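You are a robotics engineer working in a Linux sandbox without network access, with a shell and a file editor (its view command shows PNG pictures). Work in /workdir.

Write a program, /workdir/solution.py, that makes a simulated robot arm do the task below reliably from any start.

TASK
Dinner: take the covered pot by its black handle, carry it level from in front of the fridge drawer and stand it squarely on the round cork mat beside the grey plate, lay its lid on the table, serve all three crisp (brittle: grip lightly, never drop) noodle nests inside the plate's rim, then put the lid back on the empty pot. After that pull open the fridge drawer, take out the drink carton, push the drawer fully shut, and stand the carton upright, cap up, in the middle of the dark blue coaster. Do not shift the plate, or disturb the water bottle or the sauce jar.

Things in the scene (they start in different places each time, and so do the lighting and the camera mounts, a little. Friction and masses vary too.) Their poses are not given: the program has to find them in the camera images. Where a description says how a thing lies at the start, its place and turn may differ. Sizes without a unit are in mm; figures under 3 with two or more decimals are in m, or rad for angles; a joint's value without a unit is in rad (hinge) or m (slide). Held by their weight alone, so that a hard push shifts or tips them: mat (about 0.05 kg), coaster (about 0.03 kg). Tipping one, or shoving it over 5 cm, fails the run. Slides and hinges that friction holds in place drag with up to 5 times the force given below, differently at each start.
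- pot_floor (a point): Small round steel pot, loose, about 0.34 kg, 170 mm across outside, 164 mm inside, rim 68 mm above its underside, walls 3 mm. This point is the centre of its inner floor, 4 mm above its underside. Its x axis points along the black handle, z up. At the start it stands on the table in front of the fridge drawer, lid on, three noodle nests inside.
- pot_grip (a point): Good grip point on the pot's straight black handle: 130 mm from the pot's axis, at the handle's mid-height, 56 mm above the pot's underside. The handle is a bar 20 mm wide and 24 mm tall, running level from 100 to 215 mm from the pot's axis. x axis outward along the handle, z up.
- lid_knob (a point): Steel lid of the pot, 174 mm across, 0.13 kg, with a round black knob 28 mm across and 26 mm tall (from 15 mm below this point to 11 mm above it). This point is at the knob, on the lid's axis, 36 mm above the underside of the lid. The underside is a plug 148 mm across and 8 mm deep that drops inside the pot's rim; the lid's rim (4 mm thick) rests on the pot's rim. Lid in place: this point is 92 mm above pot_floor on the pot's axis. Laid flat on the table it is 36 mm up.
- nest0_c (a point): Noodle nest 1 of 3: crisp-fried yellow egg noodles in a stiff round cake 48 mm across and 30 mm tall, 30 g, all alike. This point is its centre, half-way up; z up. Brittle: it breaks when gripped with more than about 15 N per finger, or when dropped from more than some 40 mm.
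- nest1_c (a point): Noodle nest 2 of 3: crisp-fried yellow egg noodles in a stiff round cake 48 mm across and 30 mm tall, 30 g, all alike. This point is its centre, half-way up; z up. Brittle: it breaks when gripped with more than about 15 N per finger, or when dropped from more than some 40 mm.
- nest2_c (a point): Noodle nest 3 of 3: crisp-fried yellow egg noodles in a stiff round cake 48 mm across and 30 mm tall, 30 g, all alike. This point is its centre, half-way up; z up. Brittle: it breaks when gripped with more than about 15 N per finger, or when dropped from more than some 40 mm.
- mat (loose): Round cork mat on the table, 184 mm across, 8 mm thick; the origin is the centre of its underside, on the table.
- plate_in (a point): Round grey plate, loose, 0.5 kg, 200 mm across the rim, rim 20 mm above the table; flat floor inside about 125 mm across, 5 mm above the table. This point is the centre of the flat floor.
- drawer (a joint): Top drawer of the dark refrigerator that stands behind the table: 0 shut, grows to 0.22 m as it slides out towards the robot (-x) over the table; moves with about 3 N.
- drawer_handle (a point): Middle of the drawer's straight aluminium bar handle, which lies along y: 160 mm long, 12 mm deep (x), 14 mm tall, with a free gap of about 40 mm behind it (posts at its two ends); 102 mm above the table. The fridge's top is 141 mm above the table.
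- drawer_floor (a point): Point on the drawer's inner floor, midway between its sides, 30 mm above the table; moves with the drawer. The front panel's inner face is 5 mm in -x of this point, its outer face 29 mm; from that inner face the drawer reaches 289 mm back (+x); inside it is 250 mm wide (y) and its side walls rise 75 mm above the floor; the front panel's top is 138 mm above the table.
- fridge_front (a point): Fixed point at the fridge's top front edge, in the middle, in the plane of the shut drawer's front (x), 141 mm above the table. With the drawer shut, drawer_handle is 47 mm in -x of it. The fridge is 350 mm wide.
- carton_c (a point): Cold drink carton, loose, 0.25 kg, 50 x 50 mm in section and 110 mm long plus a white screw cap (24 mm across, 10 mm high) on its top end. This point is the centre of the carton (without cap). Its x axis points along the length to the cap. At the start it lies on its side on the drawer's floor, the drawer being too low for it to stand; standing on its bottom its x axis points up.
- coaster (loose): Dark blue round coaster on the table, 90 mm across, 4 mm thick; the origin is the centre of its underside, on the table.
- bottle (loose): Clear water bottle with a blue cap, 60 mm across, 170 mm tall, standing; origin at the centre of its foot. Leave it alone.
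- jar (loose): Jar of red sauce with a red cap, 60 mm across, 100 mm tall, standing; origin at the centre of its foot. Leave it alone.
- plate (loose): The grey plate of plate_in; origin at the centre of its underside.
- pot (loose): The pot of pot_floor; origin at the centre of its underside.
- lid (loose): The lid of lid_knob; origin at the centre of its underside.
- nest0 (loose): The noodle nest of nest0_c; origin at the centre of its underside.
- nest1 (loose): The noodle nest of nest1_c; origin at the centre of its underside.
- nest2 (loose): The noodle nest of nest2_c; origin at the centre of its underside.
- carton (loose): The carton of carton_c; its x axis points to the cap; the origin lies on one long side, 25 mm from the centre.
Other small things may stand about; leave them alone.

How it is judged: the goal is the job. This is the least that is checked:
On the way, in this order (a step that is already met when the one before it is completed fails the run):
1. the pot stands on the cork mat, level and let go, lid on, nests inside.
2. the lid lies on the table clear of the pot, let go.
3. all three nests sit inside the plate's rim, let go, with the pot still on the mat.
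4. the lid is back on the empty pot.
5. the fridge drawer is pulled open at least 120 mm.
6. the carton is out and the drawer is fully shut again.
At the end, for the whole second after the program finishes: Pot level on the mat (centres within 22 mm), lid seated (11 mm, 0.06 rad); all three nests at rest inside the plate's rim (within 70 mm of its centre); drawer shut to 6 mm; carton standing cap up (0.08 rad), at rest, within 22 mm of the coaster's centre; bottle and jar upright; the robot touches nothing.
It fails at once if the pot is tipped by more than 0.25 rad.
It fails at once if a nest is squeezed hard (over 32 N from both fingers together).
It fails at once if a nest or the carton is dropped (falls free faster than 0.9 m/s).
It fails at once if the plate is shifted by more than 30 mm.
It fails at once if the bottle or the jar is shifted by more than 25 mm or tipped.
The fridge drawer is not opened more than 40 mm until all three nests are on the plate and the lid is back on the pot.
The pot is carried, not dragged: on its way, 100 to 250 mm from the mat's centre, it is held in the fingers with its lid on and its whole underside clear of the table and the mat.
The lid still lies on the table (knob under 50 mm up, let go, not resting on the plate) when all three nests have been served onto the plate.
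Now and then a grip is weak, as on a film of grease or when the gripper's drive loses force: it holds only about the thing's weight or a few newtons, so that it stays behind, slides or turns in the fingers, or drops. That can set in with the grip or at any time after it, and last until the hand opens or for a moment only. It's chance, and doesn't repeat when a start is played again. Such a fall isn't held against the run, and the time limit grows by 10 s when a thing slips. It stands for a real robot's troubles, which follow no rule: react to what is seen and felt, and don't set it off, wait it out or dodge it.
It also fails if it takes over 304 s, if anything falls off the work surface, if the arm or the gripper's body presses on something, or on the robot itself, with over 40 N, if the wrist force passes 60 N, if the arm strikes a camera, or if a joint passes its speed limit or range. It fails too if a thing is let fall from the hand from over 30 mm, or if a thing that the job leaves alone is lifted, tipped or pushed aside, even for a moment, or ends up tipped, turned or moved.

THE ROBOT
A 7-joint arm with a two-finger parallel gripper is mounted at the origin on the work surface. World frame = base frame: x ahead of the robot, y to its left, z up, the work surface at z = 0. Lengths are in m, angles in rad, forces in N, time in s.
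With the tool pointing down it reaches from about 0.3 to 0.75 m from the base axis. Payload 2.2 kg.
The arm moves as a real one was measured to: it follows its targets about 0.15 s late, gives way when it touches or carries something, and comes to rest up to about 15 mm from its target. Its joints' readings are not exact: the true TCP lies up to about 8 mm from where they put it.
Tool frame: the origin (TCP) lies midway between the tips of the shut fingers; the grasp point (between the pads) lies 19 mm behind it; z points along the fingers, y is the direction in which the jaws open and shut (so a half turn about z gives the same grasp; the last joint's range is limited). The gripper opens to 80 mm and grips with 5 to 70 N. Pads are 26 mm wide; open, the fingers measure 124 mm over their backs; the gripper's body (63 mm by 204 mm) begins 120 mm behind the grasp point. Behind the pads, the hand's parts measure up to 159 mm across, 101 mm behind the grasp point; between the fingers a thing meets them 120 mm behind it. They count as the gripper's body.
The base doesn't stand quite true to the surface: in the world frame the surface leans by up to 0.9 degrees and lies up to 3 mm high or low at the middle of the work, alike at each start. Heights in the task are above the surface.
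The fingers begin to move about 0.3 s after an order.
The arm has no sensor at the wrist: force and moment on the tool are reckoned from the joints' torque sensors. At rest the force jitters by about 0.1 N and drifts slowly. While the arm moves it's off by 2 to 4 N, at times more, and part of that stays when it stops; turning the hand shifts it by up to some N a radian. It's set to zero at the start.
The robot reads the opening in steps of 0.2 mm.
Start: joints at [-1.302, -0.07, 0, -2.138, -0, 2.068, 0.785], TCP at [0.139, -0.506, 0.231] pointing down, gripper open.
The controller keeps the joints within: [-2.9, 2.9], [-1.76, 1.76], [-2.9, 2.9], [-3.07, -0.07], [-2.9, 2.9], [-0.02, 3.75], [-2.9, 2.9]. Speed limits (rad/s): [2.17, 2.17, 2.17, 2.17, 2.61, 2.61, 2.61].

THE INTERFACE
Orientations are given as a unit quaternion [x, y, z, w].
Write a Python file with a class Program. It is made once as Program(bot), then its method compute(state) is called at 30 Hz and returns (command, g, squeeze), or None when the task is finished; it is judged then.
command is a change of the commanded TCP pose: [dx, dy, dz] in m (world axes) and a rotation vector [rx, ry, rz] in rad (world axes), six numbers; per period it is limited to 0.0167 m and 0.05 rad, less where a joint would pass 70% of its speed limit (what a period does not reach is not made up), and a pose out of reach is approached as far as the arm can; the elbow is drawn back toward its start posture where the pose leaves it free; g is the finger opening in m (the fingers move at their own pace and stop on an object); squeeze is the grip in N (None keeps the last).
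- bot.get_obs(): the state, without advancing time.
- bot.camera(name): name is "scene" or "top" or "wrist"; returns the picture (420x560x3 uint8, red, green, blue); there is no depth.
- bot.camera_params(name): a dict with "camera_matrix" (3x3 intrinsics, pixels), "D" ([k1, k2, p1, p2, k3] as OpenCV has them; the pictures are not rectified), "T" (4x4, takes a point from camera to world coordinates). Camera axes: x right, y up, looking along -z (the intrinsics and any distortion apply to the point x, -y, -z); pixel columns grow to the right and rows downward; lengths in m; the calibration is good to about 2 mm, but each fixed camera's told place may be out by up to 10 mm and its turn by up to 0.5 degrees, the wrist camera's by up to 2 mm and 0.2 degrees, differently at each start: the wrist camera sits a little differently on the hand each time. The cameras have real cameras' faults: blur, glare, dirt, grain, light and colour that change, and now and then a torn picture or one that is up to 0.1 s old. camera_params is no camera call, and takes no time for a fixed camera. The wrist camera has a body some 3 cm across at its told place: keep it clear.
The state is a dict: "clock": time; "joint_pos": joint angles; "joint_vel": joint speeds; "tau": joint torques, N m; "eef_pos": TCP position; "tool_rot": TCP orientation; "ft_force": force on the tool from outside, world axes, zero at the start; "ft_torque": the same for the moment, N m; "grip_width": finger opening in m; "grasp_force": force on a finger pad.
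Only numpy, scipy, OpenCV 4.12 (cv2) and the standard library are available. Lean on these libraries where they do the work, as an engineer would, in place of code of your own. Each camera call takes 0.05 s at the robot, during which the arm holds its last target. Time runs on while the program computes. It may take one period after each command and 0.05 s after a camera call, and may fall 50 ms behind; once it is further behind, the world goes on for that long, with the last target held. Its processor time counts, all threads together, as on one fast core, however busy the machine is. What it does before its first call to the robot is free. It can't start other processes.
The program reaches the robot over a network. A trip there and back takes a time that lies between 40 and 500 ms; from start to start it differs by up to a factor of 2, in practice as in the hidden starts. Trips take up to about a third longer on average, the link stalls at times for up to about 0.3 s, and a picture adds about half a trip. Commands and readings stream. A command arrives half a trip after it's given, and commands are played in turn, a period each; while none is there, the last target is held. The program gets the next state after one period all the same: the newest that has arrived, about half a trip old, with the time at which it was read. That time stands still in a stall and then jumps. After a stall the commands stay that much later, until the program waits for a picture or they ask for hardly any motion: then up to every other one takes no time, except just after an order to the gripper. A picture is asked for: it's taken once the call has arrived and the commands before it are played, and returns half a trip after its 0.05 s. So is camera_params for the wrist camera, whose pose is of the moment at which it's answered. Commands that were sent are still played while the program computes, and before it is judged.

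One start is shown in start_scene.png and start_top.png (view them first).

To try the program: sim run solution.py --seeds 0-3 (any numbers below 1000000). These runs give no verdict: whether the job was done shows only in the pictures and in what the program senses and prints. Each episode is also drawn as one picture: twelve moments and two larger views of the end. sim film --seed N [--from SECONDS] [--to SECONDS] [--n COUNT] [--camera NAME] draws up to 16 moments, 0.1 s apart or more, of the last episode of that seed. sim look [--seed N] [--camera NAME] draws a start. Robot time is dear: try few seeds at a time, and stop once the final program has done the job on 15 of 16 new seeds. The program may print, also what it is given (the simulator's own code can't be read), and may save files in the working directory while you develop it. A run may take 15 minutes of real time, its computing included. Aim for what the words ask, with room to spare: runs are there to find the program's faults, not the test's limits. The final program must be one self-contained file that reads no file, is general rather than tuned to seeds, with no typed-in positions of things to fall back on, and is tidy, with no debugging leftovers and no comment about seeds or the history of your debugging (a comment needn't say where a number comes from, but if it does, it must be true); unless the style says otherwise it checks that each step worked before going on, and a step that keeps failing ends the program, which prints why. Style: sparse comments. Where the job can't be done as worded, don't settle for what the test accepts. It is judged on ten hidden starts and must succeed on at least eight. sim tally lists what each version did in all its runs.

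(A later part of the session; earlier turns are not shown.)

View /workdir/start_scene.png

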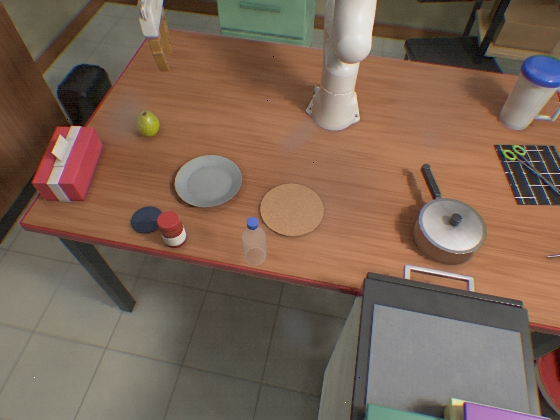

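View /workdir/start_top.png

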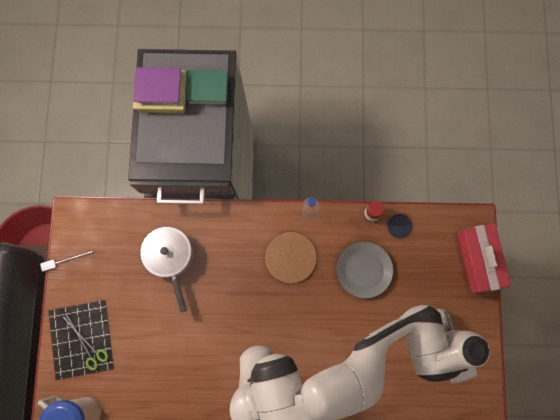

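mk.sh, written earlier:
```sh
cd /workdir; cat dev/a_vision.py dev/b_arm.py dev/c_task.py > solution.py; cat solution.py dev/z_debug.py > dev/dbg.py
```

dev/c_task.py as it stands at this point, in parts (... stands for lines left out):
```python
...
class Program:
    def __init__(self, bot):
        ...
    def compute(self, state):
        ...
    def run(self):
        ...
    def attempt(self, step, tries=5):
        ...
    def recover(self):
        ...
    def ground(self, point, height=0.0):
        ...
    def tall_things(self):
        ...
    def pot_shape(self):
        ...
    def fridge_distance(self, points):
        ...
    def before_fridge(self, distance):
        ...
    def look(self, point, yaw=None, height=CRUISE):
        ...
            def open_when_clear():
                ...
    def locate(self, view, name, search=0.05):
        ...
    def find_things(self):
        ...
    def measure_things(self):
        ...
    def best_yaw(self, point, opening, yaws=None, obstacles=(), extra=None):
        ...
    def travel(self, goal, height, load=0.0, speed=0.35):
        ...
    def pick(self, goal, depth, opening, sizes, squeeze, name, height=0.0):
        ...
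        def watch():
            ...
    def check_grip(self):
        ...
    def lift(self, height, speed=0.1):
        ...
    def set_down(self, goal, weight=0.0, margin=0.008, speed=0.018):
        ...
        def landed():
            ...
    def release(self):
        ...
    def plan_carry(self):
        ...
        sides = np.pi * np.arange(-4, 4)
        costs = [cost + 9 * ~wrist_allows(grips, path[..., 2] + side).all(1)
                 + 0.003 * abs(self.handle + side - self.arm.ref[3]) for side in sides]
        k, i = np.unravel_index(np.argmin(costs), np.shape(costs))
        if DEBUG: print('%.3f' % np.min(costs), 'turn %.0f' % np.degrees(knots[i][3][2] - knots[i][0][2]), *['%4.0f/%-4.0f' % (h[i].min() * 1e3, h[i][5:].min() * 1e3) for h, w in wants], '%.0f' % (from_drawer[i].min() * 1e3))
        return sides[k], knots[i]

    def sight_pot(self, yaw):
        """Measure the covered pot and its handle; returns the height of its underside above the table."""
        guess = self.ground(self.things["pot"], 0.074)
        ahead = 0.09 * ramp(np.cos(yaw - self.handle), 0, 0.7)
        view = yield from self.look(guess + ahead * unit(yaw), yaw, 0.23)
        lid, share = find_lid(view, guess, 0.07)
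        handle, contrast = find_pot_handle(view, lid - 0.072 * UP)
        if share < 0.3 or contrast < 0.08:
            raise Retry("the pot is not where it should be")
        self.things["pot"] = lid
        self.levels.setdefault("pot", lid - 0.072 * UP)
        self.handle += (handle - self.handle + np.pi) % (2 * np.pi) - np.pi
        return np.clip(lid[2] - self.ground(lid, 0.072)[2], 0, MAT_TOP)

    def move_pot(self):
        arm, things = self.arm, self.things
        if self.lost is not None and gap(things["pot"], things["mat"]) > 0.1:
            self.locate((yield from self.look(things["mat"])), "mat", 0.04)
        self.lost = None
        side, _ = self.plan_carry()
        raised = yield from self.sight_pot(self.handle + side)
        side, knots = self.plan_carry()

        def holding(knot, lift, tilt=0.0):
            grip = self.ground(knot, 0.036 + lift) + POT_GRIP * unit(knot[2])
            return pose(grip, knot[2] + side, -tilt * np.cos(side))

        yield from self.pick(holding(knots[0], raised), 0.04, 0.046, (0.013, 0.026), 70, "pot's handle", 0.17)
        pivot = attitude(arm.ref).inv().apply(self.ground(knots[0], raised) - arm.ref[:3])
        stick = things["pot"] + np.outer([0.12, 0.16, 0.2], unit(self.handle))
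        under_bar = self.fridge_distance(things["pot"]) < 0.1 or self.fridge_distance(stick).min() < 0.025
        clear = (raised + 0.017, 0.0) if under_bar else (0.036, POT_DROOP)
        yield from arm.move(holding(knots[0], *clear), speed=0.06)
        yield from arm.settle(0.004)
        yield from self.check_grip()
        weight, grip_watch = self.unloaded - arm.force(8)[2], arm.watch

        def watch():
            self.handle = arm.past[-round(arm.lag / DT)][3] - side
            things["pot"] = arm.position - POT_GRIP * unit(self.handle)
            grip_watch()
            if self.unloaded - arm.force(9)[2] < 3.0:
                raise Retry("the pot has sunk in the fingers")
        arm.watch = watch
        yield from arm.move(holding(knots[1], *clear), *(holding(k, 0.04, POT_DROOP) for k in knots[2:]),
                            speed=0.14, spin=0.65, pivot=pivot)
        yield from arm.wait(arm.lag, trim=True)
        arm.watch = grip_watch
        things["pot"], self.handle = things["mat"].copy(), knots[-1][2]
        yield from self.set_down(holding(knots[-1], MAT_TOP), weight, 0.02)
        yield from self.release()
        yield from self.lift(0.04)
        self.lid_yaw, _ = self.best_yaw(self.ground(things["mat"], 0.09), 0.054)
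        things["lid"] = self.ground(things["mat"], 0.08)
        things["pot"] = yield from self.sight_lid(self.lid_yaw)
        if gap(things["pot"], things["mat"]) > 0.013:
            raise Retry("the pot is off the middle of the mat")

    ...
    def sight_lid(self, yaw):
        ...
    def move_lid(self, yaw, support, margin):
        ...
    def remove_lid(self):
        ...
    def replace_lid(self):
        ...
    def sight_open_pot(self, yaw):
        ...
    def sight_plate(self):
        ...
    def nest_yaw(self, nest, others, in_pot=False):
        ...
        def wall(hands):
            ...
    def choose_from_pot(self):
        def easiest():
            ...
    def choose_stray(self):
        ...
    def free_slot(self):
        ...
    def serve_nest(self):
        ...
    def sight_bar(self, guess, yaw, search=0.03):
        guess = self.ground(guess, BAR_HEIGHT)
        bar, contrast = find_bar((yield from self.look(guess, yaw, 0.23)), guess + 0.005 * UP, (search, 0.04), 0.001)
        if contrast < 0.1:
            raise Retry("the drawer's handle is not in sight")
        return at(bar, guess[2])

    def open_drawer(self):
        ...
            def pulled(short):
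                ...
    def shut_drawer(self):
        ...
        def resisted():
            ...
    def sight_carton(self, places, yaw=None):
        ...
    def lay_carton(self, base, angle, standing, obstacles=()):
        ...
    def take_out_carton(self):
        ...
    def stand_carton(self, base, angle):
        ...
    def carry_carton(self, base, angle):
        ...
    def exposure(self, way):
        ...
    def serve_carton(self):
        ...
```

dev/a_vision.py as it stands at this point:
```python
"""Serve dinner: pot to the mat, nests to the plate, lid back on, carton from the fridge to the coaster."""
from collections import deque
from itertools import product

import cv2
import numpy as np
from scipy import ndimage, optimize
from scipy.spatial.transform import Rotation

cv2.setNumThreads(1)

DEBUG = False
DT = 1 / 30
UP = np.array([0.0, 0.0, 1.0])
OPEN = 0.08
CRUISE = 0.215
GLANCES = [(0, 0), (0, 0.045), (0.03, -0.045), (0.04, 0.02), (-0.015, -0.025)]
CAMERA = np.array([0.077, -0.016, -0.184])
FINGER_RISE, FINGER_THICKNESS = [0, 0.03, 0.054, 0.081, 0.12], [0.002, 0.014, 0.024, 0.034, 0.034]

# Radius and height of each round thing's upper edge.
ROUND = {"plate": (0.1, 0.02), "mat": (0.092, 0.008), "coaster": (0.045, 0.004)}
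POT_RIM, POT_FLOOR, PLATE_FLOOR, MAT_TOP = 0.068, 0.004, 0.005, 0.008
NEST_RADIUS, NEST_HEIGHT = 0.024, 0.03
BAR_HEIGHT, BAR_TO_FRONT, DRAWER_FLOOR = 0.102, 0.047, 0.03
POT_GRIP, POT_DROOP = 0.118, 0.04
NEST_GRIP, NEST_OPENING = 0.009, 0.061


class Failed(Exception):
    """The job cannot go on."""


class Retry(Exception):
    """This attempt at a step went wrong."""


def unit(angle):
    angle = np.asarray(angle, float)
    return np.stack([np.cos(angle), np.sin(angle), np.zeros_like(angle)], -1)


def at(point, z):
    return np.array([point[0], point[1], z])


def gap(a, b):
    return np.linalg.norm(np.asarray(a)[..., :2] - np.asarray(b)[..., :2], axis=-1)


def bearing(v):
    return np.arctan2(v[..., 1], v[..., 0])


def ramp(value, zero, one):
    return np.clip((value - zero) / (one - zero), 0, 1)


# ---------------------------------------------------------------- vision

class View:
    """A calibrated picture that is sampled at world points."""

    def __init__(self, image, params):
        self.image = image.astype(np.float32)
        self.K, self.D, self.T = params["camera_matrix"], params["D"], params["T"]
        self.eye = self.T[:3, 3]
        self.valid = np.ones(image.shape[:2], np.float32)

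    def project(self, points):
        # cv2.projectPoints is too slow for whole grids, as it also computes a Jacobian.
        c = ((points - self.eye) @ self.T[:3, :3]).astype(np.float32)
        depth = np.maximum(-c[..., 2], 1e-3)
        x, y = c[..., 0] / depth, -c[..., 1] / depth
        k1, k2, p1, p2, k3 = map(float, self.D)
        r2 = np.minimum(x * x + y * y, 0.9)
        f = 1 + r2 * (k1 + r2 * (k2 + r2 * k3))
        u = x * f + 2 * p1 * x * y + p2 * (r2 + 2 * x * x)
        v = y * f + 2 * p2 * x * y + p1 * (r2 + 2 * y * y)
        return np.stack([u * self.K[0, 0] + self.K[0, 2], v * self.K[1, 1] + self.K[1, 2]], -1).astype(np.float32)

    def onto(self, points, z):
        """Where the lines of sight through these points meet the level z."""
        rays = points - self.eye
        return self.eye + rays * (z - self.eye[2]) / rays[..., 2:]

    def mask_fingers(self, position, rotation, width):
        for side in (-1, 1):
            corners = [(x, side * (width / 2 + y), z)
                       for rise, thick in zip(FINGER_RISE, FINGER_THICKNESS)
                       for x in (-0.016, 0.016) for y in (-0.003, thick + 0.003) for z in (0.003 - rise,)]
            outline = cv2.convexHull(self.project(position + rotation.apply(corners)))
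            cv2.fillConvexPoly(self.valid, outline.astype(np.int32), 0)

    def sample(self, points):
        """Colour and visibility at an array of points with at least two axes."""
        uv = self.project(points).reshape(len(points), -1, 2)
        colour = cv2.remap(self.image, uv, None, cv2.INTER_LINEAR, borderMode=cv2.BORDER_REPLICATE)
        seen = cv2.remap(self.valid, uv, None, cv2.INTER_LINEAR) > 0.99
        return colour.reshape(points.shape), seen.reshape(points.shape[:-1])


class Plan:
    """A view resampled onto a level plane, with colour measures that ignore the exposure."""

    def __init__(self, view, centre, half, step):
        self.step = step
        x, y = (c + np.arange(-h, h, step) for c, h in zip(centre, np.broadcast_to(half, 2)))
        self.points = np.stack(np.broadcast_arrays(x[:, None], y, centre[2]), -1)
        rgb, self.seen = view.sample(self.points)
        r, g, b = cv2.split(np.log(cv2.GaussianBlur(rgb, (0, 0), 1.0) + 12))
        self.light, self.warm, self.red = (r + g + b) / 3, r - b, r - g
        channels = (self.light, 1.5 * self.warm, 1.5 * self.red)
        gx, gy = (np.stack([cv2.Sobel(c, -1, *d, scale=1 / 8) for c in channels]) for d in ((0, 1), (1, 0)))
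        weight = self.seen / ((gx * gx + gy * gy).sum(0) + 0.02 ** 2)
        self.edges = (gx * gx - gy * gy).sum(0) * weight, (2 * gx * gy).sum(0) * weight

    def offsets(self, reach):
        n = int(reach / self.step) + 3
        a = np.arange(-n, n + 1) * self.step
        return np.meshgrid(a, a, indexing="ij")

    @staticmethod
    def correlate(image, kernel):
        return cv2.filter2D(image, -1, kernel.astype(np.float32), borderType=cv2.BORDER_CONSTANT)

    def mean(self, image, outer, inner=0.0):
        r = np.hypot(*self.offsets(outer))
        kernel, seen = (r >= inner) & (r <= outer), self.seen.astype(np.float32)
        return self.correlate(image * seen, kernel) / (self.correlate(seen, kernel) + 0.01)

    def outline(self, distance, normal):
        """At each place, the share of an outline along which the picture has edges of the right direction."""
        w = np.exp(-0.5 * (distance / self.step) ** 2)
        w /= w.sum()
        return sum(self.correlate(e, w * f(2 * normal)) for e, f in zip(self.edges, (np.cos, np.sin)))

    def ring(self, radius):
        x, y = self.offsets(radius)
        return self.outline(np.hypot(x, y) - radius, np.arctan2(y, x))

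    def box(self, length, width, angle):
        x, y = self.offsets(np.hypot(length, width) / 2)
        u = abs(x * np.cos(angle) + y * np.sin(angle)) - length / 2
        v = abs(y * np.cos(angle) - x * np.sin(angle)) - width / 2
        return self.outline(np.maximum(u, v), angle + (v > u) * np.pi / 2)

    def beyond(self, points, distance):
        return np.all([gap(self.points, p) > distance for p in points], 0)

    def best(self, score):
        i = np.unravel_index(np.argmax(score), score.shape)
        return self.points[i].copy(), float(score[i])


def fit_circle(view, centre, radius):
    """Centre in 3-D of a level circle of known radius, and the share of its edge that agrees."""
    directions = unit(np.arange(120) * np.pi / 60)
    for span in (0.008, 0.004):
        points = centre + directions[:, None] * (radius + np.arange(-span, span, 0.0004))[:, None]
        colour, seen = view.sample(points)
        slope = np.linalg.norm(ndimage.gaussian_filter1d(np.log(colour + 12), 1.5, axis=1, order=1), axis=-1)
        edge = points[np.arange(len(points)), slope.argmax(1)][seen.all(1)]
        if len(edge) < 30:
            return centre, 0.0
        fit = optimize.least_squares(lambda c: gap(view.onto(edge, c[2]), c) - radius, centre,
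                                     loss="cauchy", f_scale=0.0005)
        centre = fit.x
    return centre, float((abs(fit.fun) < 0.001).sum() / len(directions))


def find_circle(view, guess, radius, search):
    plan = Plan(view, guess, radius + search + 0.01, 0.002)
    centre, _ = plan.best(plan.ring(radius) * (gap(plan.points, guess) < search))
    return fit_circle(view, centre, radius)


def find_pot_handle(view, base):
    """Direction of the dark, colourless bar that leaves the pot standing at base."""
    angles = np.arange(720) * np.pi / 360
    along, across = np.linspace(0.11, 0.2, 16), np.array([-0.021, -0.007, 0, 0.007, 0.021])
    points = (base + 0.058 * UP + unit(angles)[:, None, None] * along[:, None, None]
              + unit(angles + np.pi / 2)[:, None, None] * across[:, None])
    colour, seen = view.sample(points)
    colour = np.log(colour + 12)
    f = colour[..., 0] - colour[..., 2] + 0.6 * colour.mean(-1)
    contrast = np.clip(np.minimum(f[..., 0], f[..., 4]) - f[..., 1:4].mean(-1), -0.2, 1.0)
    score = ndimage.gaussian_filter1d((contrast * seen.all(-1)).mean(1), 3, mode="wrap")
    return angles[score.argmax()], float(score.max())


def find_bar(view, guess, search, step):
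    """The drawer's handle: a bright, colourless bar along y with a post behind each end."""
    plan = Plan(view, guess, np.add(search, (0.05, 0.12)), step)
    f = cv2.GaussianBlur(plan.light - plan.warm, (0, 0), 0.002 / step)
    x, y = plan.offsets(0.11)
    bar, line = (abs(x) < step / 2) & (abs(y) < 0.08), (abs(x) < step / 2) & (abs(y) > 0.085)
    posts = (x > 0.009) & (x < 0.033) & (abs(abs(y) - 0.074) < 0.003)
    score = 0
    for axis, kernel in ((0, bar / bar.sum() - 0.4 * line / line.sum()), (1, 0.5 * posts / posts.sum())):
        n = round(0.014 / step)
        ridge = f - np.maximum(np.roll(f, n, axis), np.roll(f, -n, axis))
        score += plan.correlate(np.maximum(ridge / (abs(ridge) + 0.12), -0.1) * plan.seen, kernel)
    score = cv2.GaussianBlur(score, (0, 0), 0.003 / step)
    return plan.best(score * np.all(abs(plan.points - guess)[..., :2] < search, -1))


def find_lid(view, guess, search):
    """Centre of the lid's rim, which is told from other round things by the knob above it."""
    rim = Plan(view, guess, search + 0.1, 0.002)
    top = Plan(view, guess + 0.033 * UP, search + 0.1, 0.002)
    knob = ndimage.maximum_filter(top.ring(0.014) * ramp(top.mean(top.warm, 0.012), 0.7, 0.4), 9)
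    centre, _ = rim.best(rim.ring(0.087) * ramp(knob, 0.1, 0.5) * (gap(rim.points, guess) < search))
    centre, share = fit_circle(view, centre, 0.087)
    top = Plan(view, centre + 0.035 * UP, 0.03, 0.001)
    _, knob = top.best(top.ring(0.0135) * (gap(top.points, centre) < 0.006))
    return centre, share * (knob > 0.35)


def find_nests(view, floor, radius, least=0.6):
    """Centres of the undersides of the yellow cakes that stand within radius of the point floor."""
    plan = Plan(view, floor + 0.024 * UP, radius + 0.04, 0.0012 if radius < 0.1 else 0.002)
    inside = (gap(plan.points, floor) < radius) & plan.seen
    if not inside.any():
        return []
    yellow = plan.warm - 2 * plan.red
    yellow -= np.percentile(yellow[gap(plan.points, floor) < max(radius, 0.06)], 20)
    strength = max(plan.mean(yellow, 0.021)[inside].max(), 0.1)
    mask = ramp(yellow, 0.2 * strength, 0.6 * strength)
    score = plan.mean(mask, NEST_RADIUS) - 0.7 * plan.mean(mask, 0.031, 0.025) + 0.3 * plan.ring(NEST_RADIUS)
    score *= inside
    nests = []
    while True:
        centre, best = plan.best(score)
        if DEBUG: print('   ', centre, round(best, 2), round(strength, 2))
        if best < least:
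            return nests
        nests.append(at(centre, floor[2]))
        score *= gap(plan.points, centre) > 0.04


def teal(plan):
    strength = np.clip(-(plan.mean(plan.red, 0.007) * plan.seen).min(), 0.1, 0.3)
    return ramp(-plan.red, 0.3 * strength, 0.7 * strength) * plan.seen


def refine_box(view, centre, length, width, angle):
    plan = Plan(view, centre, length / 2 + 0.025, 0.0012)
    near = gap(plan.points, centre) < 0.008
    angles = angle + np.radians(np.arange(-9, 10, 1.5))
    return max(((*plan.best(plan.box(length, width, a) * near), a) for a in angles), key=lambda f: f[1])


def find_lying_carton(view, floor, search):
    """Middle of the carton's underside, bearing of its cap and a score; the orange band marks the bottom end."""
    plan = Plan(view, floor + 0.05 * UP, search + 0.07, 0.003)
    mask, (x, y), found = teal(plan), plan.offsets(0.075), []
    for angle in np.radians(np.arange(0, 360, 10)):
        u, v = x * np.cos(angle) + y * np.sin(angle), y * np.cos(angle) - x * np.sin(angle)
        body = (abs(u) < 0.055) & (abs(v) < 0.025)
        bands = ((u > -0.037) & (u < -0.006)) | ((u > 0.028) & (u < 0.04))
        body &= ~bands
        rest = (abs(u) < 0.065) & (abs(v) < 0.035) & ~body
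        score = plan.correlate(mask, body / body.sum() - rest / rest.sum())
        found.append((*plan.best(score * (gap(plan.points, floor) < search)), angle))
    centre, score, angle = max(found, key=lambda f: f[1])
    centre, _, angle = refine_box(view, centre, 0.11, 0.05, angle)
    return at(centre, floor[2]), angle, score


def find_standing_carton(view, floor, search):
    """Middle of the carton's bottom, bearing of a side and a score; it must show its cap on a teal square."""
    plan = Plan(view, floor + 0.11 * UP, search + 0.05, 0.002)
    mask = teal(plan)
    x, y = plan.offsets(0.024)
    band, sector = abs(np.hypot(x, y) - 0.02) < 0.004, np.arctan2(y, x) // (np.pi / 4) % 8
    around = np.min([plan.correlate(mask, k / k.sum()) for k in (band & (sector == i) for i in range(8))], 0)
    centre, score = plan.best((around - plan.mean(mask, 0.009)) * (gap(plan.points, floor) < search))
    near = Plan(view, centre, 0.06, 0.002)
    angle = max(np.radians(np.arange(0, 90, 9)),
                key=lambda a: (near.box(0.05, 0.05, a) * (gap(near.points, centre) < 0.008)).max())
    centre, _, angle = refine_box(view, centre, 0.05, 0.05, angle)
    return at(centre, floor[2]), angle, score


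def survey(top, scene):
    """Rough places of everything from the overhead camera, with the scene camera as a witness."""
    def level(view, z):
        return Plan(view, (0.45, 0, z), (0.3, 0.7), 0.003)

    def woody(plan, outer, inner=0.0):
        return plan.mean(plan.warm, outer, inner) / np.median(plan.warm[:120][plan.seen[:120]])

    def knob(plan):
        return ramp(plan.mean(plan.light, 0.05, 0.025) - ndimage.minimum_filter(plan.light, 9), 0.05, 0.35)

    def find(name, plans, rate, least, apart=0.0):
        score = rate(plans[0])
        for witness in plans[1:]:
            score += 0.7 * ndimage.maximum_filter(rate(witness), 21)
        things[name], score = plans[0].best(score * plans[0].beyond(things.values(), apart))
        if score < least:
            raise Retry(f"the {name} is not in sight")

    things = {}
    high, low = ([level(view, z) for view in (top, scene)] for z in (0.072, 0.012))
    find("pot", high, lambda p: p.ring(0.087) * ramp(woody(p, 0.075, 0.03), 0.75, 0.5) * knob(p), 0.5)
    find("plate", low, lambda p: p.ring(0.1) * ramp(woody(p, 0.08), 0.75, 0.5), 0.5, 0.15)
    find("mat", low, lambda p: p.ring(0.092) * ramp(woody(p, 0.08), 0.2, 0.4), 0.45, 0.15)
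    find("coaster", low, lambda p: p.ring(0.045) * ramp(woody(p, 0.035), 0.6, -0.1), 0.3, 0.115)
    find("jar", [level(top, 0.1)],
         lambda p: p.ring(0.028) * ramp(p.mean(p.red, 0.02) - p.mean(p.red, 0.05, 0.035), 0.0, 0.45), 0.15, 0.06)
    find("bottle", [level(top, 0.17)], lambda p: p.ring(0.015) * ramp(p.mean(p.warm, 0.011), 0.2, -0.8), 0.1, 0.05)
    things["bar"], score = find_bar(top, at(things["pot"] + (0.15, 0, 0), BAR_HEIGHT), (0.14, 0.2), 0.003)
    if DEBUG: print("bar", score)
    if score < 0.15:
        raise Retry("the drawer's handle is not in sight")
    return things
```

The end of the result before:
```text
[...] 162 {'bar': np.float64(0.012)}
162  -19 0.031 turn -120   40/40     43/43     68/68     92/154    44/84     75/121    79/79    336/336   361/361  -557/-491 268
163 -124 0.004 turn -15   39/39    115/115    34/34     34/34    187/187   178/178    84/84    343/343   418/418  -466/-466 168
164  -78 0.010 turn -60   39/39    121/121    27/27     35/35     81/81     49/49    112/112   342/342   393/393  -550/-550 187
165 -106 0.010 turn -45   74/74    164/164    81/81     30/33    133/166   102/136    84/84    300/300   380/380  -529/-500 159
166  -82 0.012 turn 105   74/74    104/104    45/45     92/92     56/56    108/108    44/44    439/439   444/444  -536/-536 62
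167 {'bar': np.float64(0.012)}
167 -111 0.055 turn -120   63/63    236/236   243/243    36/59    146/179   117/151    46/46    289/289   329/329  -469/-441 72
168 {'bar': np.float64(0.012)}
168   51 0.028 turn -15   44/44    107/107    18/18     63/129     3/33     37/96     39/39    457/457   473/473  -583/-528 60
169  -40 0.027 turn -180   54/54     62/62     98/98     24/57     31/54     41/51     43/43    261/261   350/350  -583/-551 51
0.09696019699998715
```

```bash
cd /workdir; python3 - <<'E'
def sub(s,a,b,n=1):
    assert s.count(a)>=1,a
    return s.replace(a,b)
s=open('dev/c_task.py').read()
s=sub(s,'''        self.levels.setdefault("pot", lid - 0.072 * UP)
''','''        if "pot" not in self.levels:
            self.levels["pot"] = lid - 0.072 * UP
            self.things["bar"] = self.rough["bar"] + at(lid - self.rough["pot"], 0)
''')
s=sub(s,'''    def sight_pot(self, yaw):''','''    def handle_reach(self, yaw):
        """Distance from the pot's axis at which to grip: as short as the fridge leaves room for."""
        bar = self.things["bar"]
        fridge = [(self.ground(bar + (x, y, 0), z), radius)
                  for x, half, z, radius in ((0, 0.074, 0.11, 0.007), (0.022, 0.064, 0.11, 0.017), (0.067, 0.155, 0.142, 0.02))
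                  for y in np.linspace(-half, half, 31)]
        hand = attitude(pose(bar, yaw)).apply(hand_points(POT_OPENING))
        reaches = POT_GRIP + np.arange(4) * 0.011
        grips = self.ground(self.things["pot"], 0.036) + np.outer(reaches, unit(self.handle))
        return reaches[np.argmax(np.minimum(clearance(grips[:, None] + hand, fridge), 0.006) - 0.1 * reaches)]

    def sight_pot(self, yaw):''')
s=sub(s,'''        side, knots = self.plan_carry()
''','''        side, knots = self.plan_carry()
        reach = self.handle_reach(self.handle + side)
''')
s=sub(s,"self.ground(knot, 0.036 + lift) + POT_GRIP * unit","self.ground(knot, 0.036 + lift) + reach * unit")
s=sub(s,"arm.position - POT_GRIP * unit","arm.position - reach * unit")
s=sub(s,"0.04, 0.046, (0.013, 0.026)","0.04, POT_OPENING, (0.013, 0.026)")
s=sub(s,"if contrast < 0.1:\n            raise Retry(\"the drawer","if contrast < 0.3:\n            raise Retry(\"the drawer")
open('dev/c_task.py','w').write(s)
s=open('dev/a_vision.py').read()
s=sub(s,"POT_GRIP, POT_DROOP = 0.118, 0.04","POT_GRIP, POT_OPENING, POT_DROOP = 0.118, 0.038, 0.04")
s=sub(s,"if score < 0.15:","if score < 0.3:")
open('dev/a_vision.py','w').write(s)
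E
sh dev/mk.sh; time sim run dev/dbg.py --seeds 0,111,115,168
```

```text
seed 0: ran (195.7 s, 3.0 s of it while the program computed)
  peaks (forces smoothed over 0.04 s; joint_speed as a share of its limit): {'wrist_N': 29.24, 'joint_speed': 0.68}
  printed:
    0.0 >> find_things
    0.0 >> measure_things
    0.0 tag 34143
    9.4 >> move_pot
    17.8   pick pot's handle [ 0.341  0.373  0.041 -0.602  0.   ] err [-0.9 -0.9  0.4] w 17.6 f 69.9
    25.8   down dz -0.5 dxy [0.9 0.8]
    29.9 >> remove_lid
    34.2   pick lid's knob [ 0.507 -0.037  0.094 -0.6    0.   ] err [-0.9 -0.3  0.5] w 25.0 f 40.0
    39.7   down dz -0.6 dxy [ 2.  -0.6]
    43.2 >> serve_nest
    49.8   pick nest [ 0.475 -0.019  0.023 -0.5    0.   ] err [ 0.7 -0.8 -0.2] w 46.2 f 8.0
    55.9   down dz -0.4 dxy [0.9 0.4]
    59.7 >> serve_nest
    66.3   pick nest [ 0.544 -0.019  0.023  0.4    0.   ] err [-0.8  1.3  0.4] w 46.2 f 8.0
    72.8   down dz -1.7 dxy [ 1.2 -1. ]
    77.7 >> serve_nest
    88.2   pick nest [ 0.508 -0.073  0.023 -1.5    0.   ] err [-0.9  0.2  0.6] w 46.2 f 8.0
    94.2   down dz -1.1 dxy [0.9 0.6]
    97.7 >> replace_lid
    107.4   pick lid's knob [ 0.441  0.306  0.029 -0.6    0.   ] err [-2.6  1.   0.4] w 25.0 f 40.0
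    114.5   down dz -0.7 dxy [-0.4  0.9]
    117.8 >> open_drawer
    125.3   pick drawer's handle [0.598 0.295 0.092 1.571 0.   ] err [ 2.1 -0.  -1.1] w 9.8 f 39.9
    130.1 >> take_out_carton
    138.0   pick carton [0.533 0.316 0.049 0.079 0.   ] err [-0.8 -0.6  0. ] w 48.5 f 35.0
    143.5   down dz -1.9 dxy [1.1 1.2]
    147.1 >> shut_drawer
    157.3 >> serve_carton
    164.8   pick carton [ 0.283  0.285  0.025  0.794 -0.8  ] err [ 0.8  0.2 -0.2] w 48.2 f 44.9
    172.4   down dz 2.3 dxy [-1.7 -0.7]
    181.9   pick carton [0.408 0.297 0.083 0.393 0.   ] err [-0.6 -0.3 -0.5] w 48.2 f 40.0
    190.2   down dz 0.8 dxy [-1.4  1.6]
    193.8 Dinner is served.
    194.3 end; trip 0.042 wall 402 levels [np.float64(-0.2), np.float64(1.6), np.float64(5.2)]
seed 111: ran (210.8 s, 3.03 s of it while the program computed)
  peaks (forces smoothed over 0.04 s; joint_speed as a share of its limit): {'wrist_N': 32.43, 'joint_speed': 0.68}
  printed:
    0.0 >> find_things
    0.0 >> measure_things
    0.0 tag 25969
    9.5 >> move_pot
    18.2   pick pot's handle [ 0.565  0.173  0.04  -1.196 -0.   ] err [-1.   0.2  0.3] w 17.6 f 70.0
    20.1 move_pot: the pot has sunk in the fingers
    29.7 move_pot: the pot is not where it should be
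    35.7   pick pot's handle [ 0.531  0.205  0.04  -1.196 -0.   ] err [-1.3 -0.5 -1.3] w 16.3 f 70.0
    44.8   down dz 2.9 dxy [-2.7 -0.4]
    48.5 >> remove_lid
    54.0   pick lid's knob [0.478 0.004 0.094 0.1   0.   ] err [-0.5 -0.6 -0.1] w 23.4 f 40.0
    59.4   down dz 0.4 dxy [ 1.6 -1.3]
    63.1 >> serve_nest
    69.8   pick nest [0.516 0.005 0.023 0.1   0.   ] err [ 0.6 -1.   0.3] w 46.2 f 8.0
    75.4   down dz -1.1 dxy [ 1.6 -0.9]
    79.0 >> serve_nest
    85.8   pick nest [ 0.455  0.038  0.023 -1.     0.   ] err [ 0.5  0.8 -0. ] w 46.2 f 8.0
    91.9   down dz -0.9 dxy [0.7 0.8]
    95.5 >> serve_nest
    104.2   pick nest [ 0.465 -0.038  0.023  1.3    0.   ] err [-1.3  0.4  0.2] w 46.2 f 8.0
    110.0   down dz -0.6 dxy [0.3 0. ]
    113.5 >> replace_lid
    122.9   pick lid's knob [0.444 0.294 0.027 0.1   0.   ] err [-2.2  1.1  0.6] w 23.4 f 40.0
    128.4   down dz -1.5 dxy [ 1.9 -0.7]
    131.8 >> open_drawer
    139.1   pick drawer's handle [0.597 0.295 0.091 1.571 0.   ] err [ 2.3 -0.1  0.7] w 8.5 f 40.0
    143.8 >> take_out_carton
    152.5   pick carton [0.544 0.315 0.047 0.271 0.   ] err [-0.5  0.2  0. ] w 48.3 f 35.0
    158.0   down dz -1.5 dxy [1.5 1.5]
    161.7 >> shut_drawer
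    171.8 >> serve_carton
    179.5   pick carton [ 0.282  0.285  0.023  0.794 -0.8  ] err [ 0.4 -0.  -0.7] w 48.0 f 45.0
    187.0   down dz 3.6 dxy [-1.6 -0.8]
    196.8   pick carton [0.407 0.296 0.081 0.393 0.   ] err [-0.6 -0.1 -0.1] w 48.0 f 40.0
    205.2   down dz -0.9 dxy [-0.3  0. ]
    208.7 Dinner is served.
    209.3 end; trip 0.048 wall 461 levels [np.float64(-0.3), np.float64(1.6), np.float64(3.9)]
seed 115: ran (197.07 s, 3.27 s of it while the program computed)
  peaks (forces smoothed over 0.04 s; joint_speed as a share of its limit): {'wrist_N': 33.43, 'joint_speed': 0.68}
  printed:
    0.0 >> find_things
    0.0 >> measure_things
    0.0 tag 10589
    9.1 >> move_pot
    17.6   pick pot's handle [ 0.297  0.337  0.038 -0.192  0.   ] err [-1.4 -1.   0.2] w 17.6 f 70.2
    25.6   down dz -0.4 dxy [0.6 0.3]
    29.3 >> remove_lid
    34.1   pick lid's knob [ 0.519 -0.047  0.091 -0.1    0.   ] err [-1.2 -0.4  0.2] w 25.0 f 40.0
    39.6   down dz 0.5 dxy [ 1.8 -0.9]
    43.7 >> serve_nest
    54.1   pick nest [ 0.532 -0.084  0.02  -1.2    0.   ] err [-0.8 -0.6  0.5] w 46.4 f 8.0
    60.0   down dz -1.3 dxy [1.4 0.5]
    63.3 >> serve_nest
    71.1   pick nest [ 0.479 -0.041  0.02  -0.2    0.   ] err [-1.1  0.   0.7] w 46.4 f 8.0
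    77.7   down dz -1.3 dxy [-0.4  0.7]
    81.2 >> serve_nest
    88.2   pick nest [ 0.55 -0.02  0.02  0.7   0.  ] err [-1.3  1.7 -0.1] w 46.4 f 8.0
    94.3   down dz -1.2 dxy [1.7 0.5]
    99.0 >> replace_lid
    109.7   pick lid's knob [ 0.443  0.313  0.025 -0.1    0.   ] err [-0.6 -0.7  0.3] w 25.0 f 40.0
    116.8   down dz -0.9 dxy [ 0.3 -0.2]
    120.1 >> open_drawer
    127.2   pick drawer's handle [0.599 0.311 0.088 1.571 0.   ] err [ 2.8 -0.1  0.3] w 9.8 f 39.9
    132.2 >> take_out_carton
    140.1   pick carton [0.546 0.284 0.045 0.079 0.   ] err [-0.4 -0.9  0. ] w 48.3 f 35.0
    145.4   down dz 3.0 dxy [1.9 1.7]
    149.0 >> shut_drawer
    158.7 >> serve_carton
    166.3   pick carton [ 0.285  0.303  0.021  0.82  -0.8  ] err [ 0.5  0.5 -0.2] w 48.0 f 45.0
    173.7   down dz 7.5 dxy [-0.8 -0.3]
    183.2   pick carton [0.412 0.312 0.079 0.419 0.   ] err [-0.8  0.1 -0.4] w 48.2 f 40.0
    191.3   down dz 0.0 dxy [-1.6  1.8]
    194.9 Dinner is served.
    195.4 end; trip 0.041 wall 399 levels [np.float64(-3.2), np.float64(-1.4), np.float64(1.7)]
seed 168: ran (192.68 s, 3.14 s of it while the program computed)
  peaks (forces smoothed over 0.04 s; joint_speed as a share of its limit): {'wrist_N': 29.35, 'joint_speed': 0.68}
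  printed:
    0.0 >> find_things
    0.0 >> measure_things
    0.0 tag 18944
    9.0 >> move_pot
    16.2   pick pot's handle [ 0.525  0.298  0.037  0.916 -0.   ] err [-1.3 -1.5  0.7] w 17.6 f 69.8
    25.5   down dz -3.3 dxy [1.5 0.7]
    31.2 >> remove_lid
    35.8   pick lid's knob [ 0.428 -0.087  0.092 -0.1    0.   ] err [-0.4 -0.4 -0.2] w 25.0 f 40.0
    41.3   down dz 2.2 dxy [ 2.1 -0.8]
    45.3 >> serve_nest
    54.1   pick nest [ 0.41  -0.056  0.021 -1.     0.   ] err [ 0.1 -0.7 -1.6] w 46.2 f 8.0
    59.9   down dz 0.5 dxy [1.1 0.2]
    63.2 >> serve_nest
    69.9   pick nest [ 0.412 -0.119  0.021 -1.9    0.   ] err [-0.1  0.3 -1.8] w 46.2 f 8.0
    75.8   down dz 1.3 dxy [1.  1.1]
    79.3 >> serve_nest
    86.5   pick nest [ 0.475 -0.086  0.021  0.     0.   ] err [-1.6  0.9 -0.3] w 46.2 f 8.0
    92.5   down dz -0.3 dxy [0.7 0.9]
    96.4 >> replace_lid
    105.9   pick lid's knob [ 0.436  0.29   0.025 -0.1    0.   ] err [-2.5  1.   0.3] w 25.0 f 40.0
    111.9   down dz -2.4 dxy [1.6 0.1]
    115.2 >> open_drawer
    122.4   pick drawer's handle [0.594 0.286 0.088 1.571 0.   ] err [3.8 0.  0.5] w 9.8 f 39.9
    127.1 >> take_out_carton
    135.6   pick carton [ 0.544  0.293  0.045 -0.401  0.   ] err [-0.8 -0.1 -0.1] w 48.5 f 34.9
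    141.2   down dz -1.4 dxy [1.7 1.6]
    144.8 >> shut_drawer
    154.9 >> serve_carton
    162.4   pick carton [ 0.28   0.276  0.021  0.794 -0.8  ] err [ 0.5 -0.  -0.4] w 48.2 f 44.9
    169.2   down dz 6.7 dxy [-0.   0.4]
    178.8   pick carton [0.41  0.288 0.079 0.367 0.   ] err [-0.6 -0.3 -0.5] w 48.2 f 40.0
    187.2   down dz -1.8 dxy [-2.   2.2]
    190.7 Dinner is served.
    191.2 end; trip 0.039 wall 402 levels [np.float64(-1.6), np.float64(0.1), np.float64(0.9)]
seed 0 drawn, picture: /workdir/pics/film_14_0.png
seed 111 drawn, picture: /workdir/pics/film_14_111.png
seed 115 drawn, picture: /workdir/pics/film_14_115.png
seed 168 drawn, picture: /workdir/pics/film_14_168.png
4 run

real	7m55.902s
user	0m0.071s
sys	0m0.027s
```

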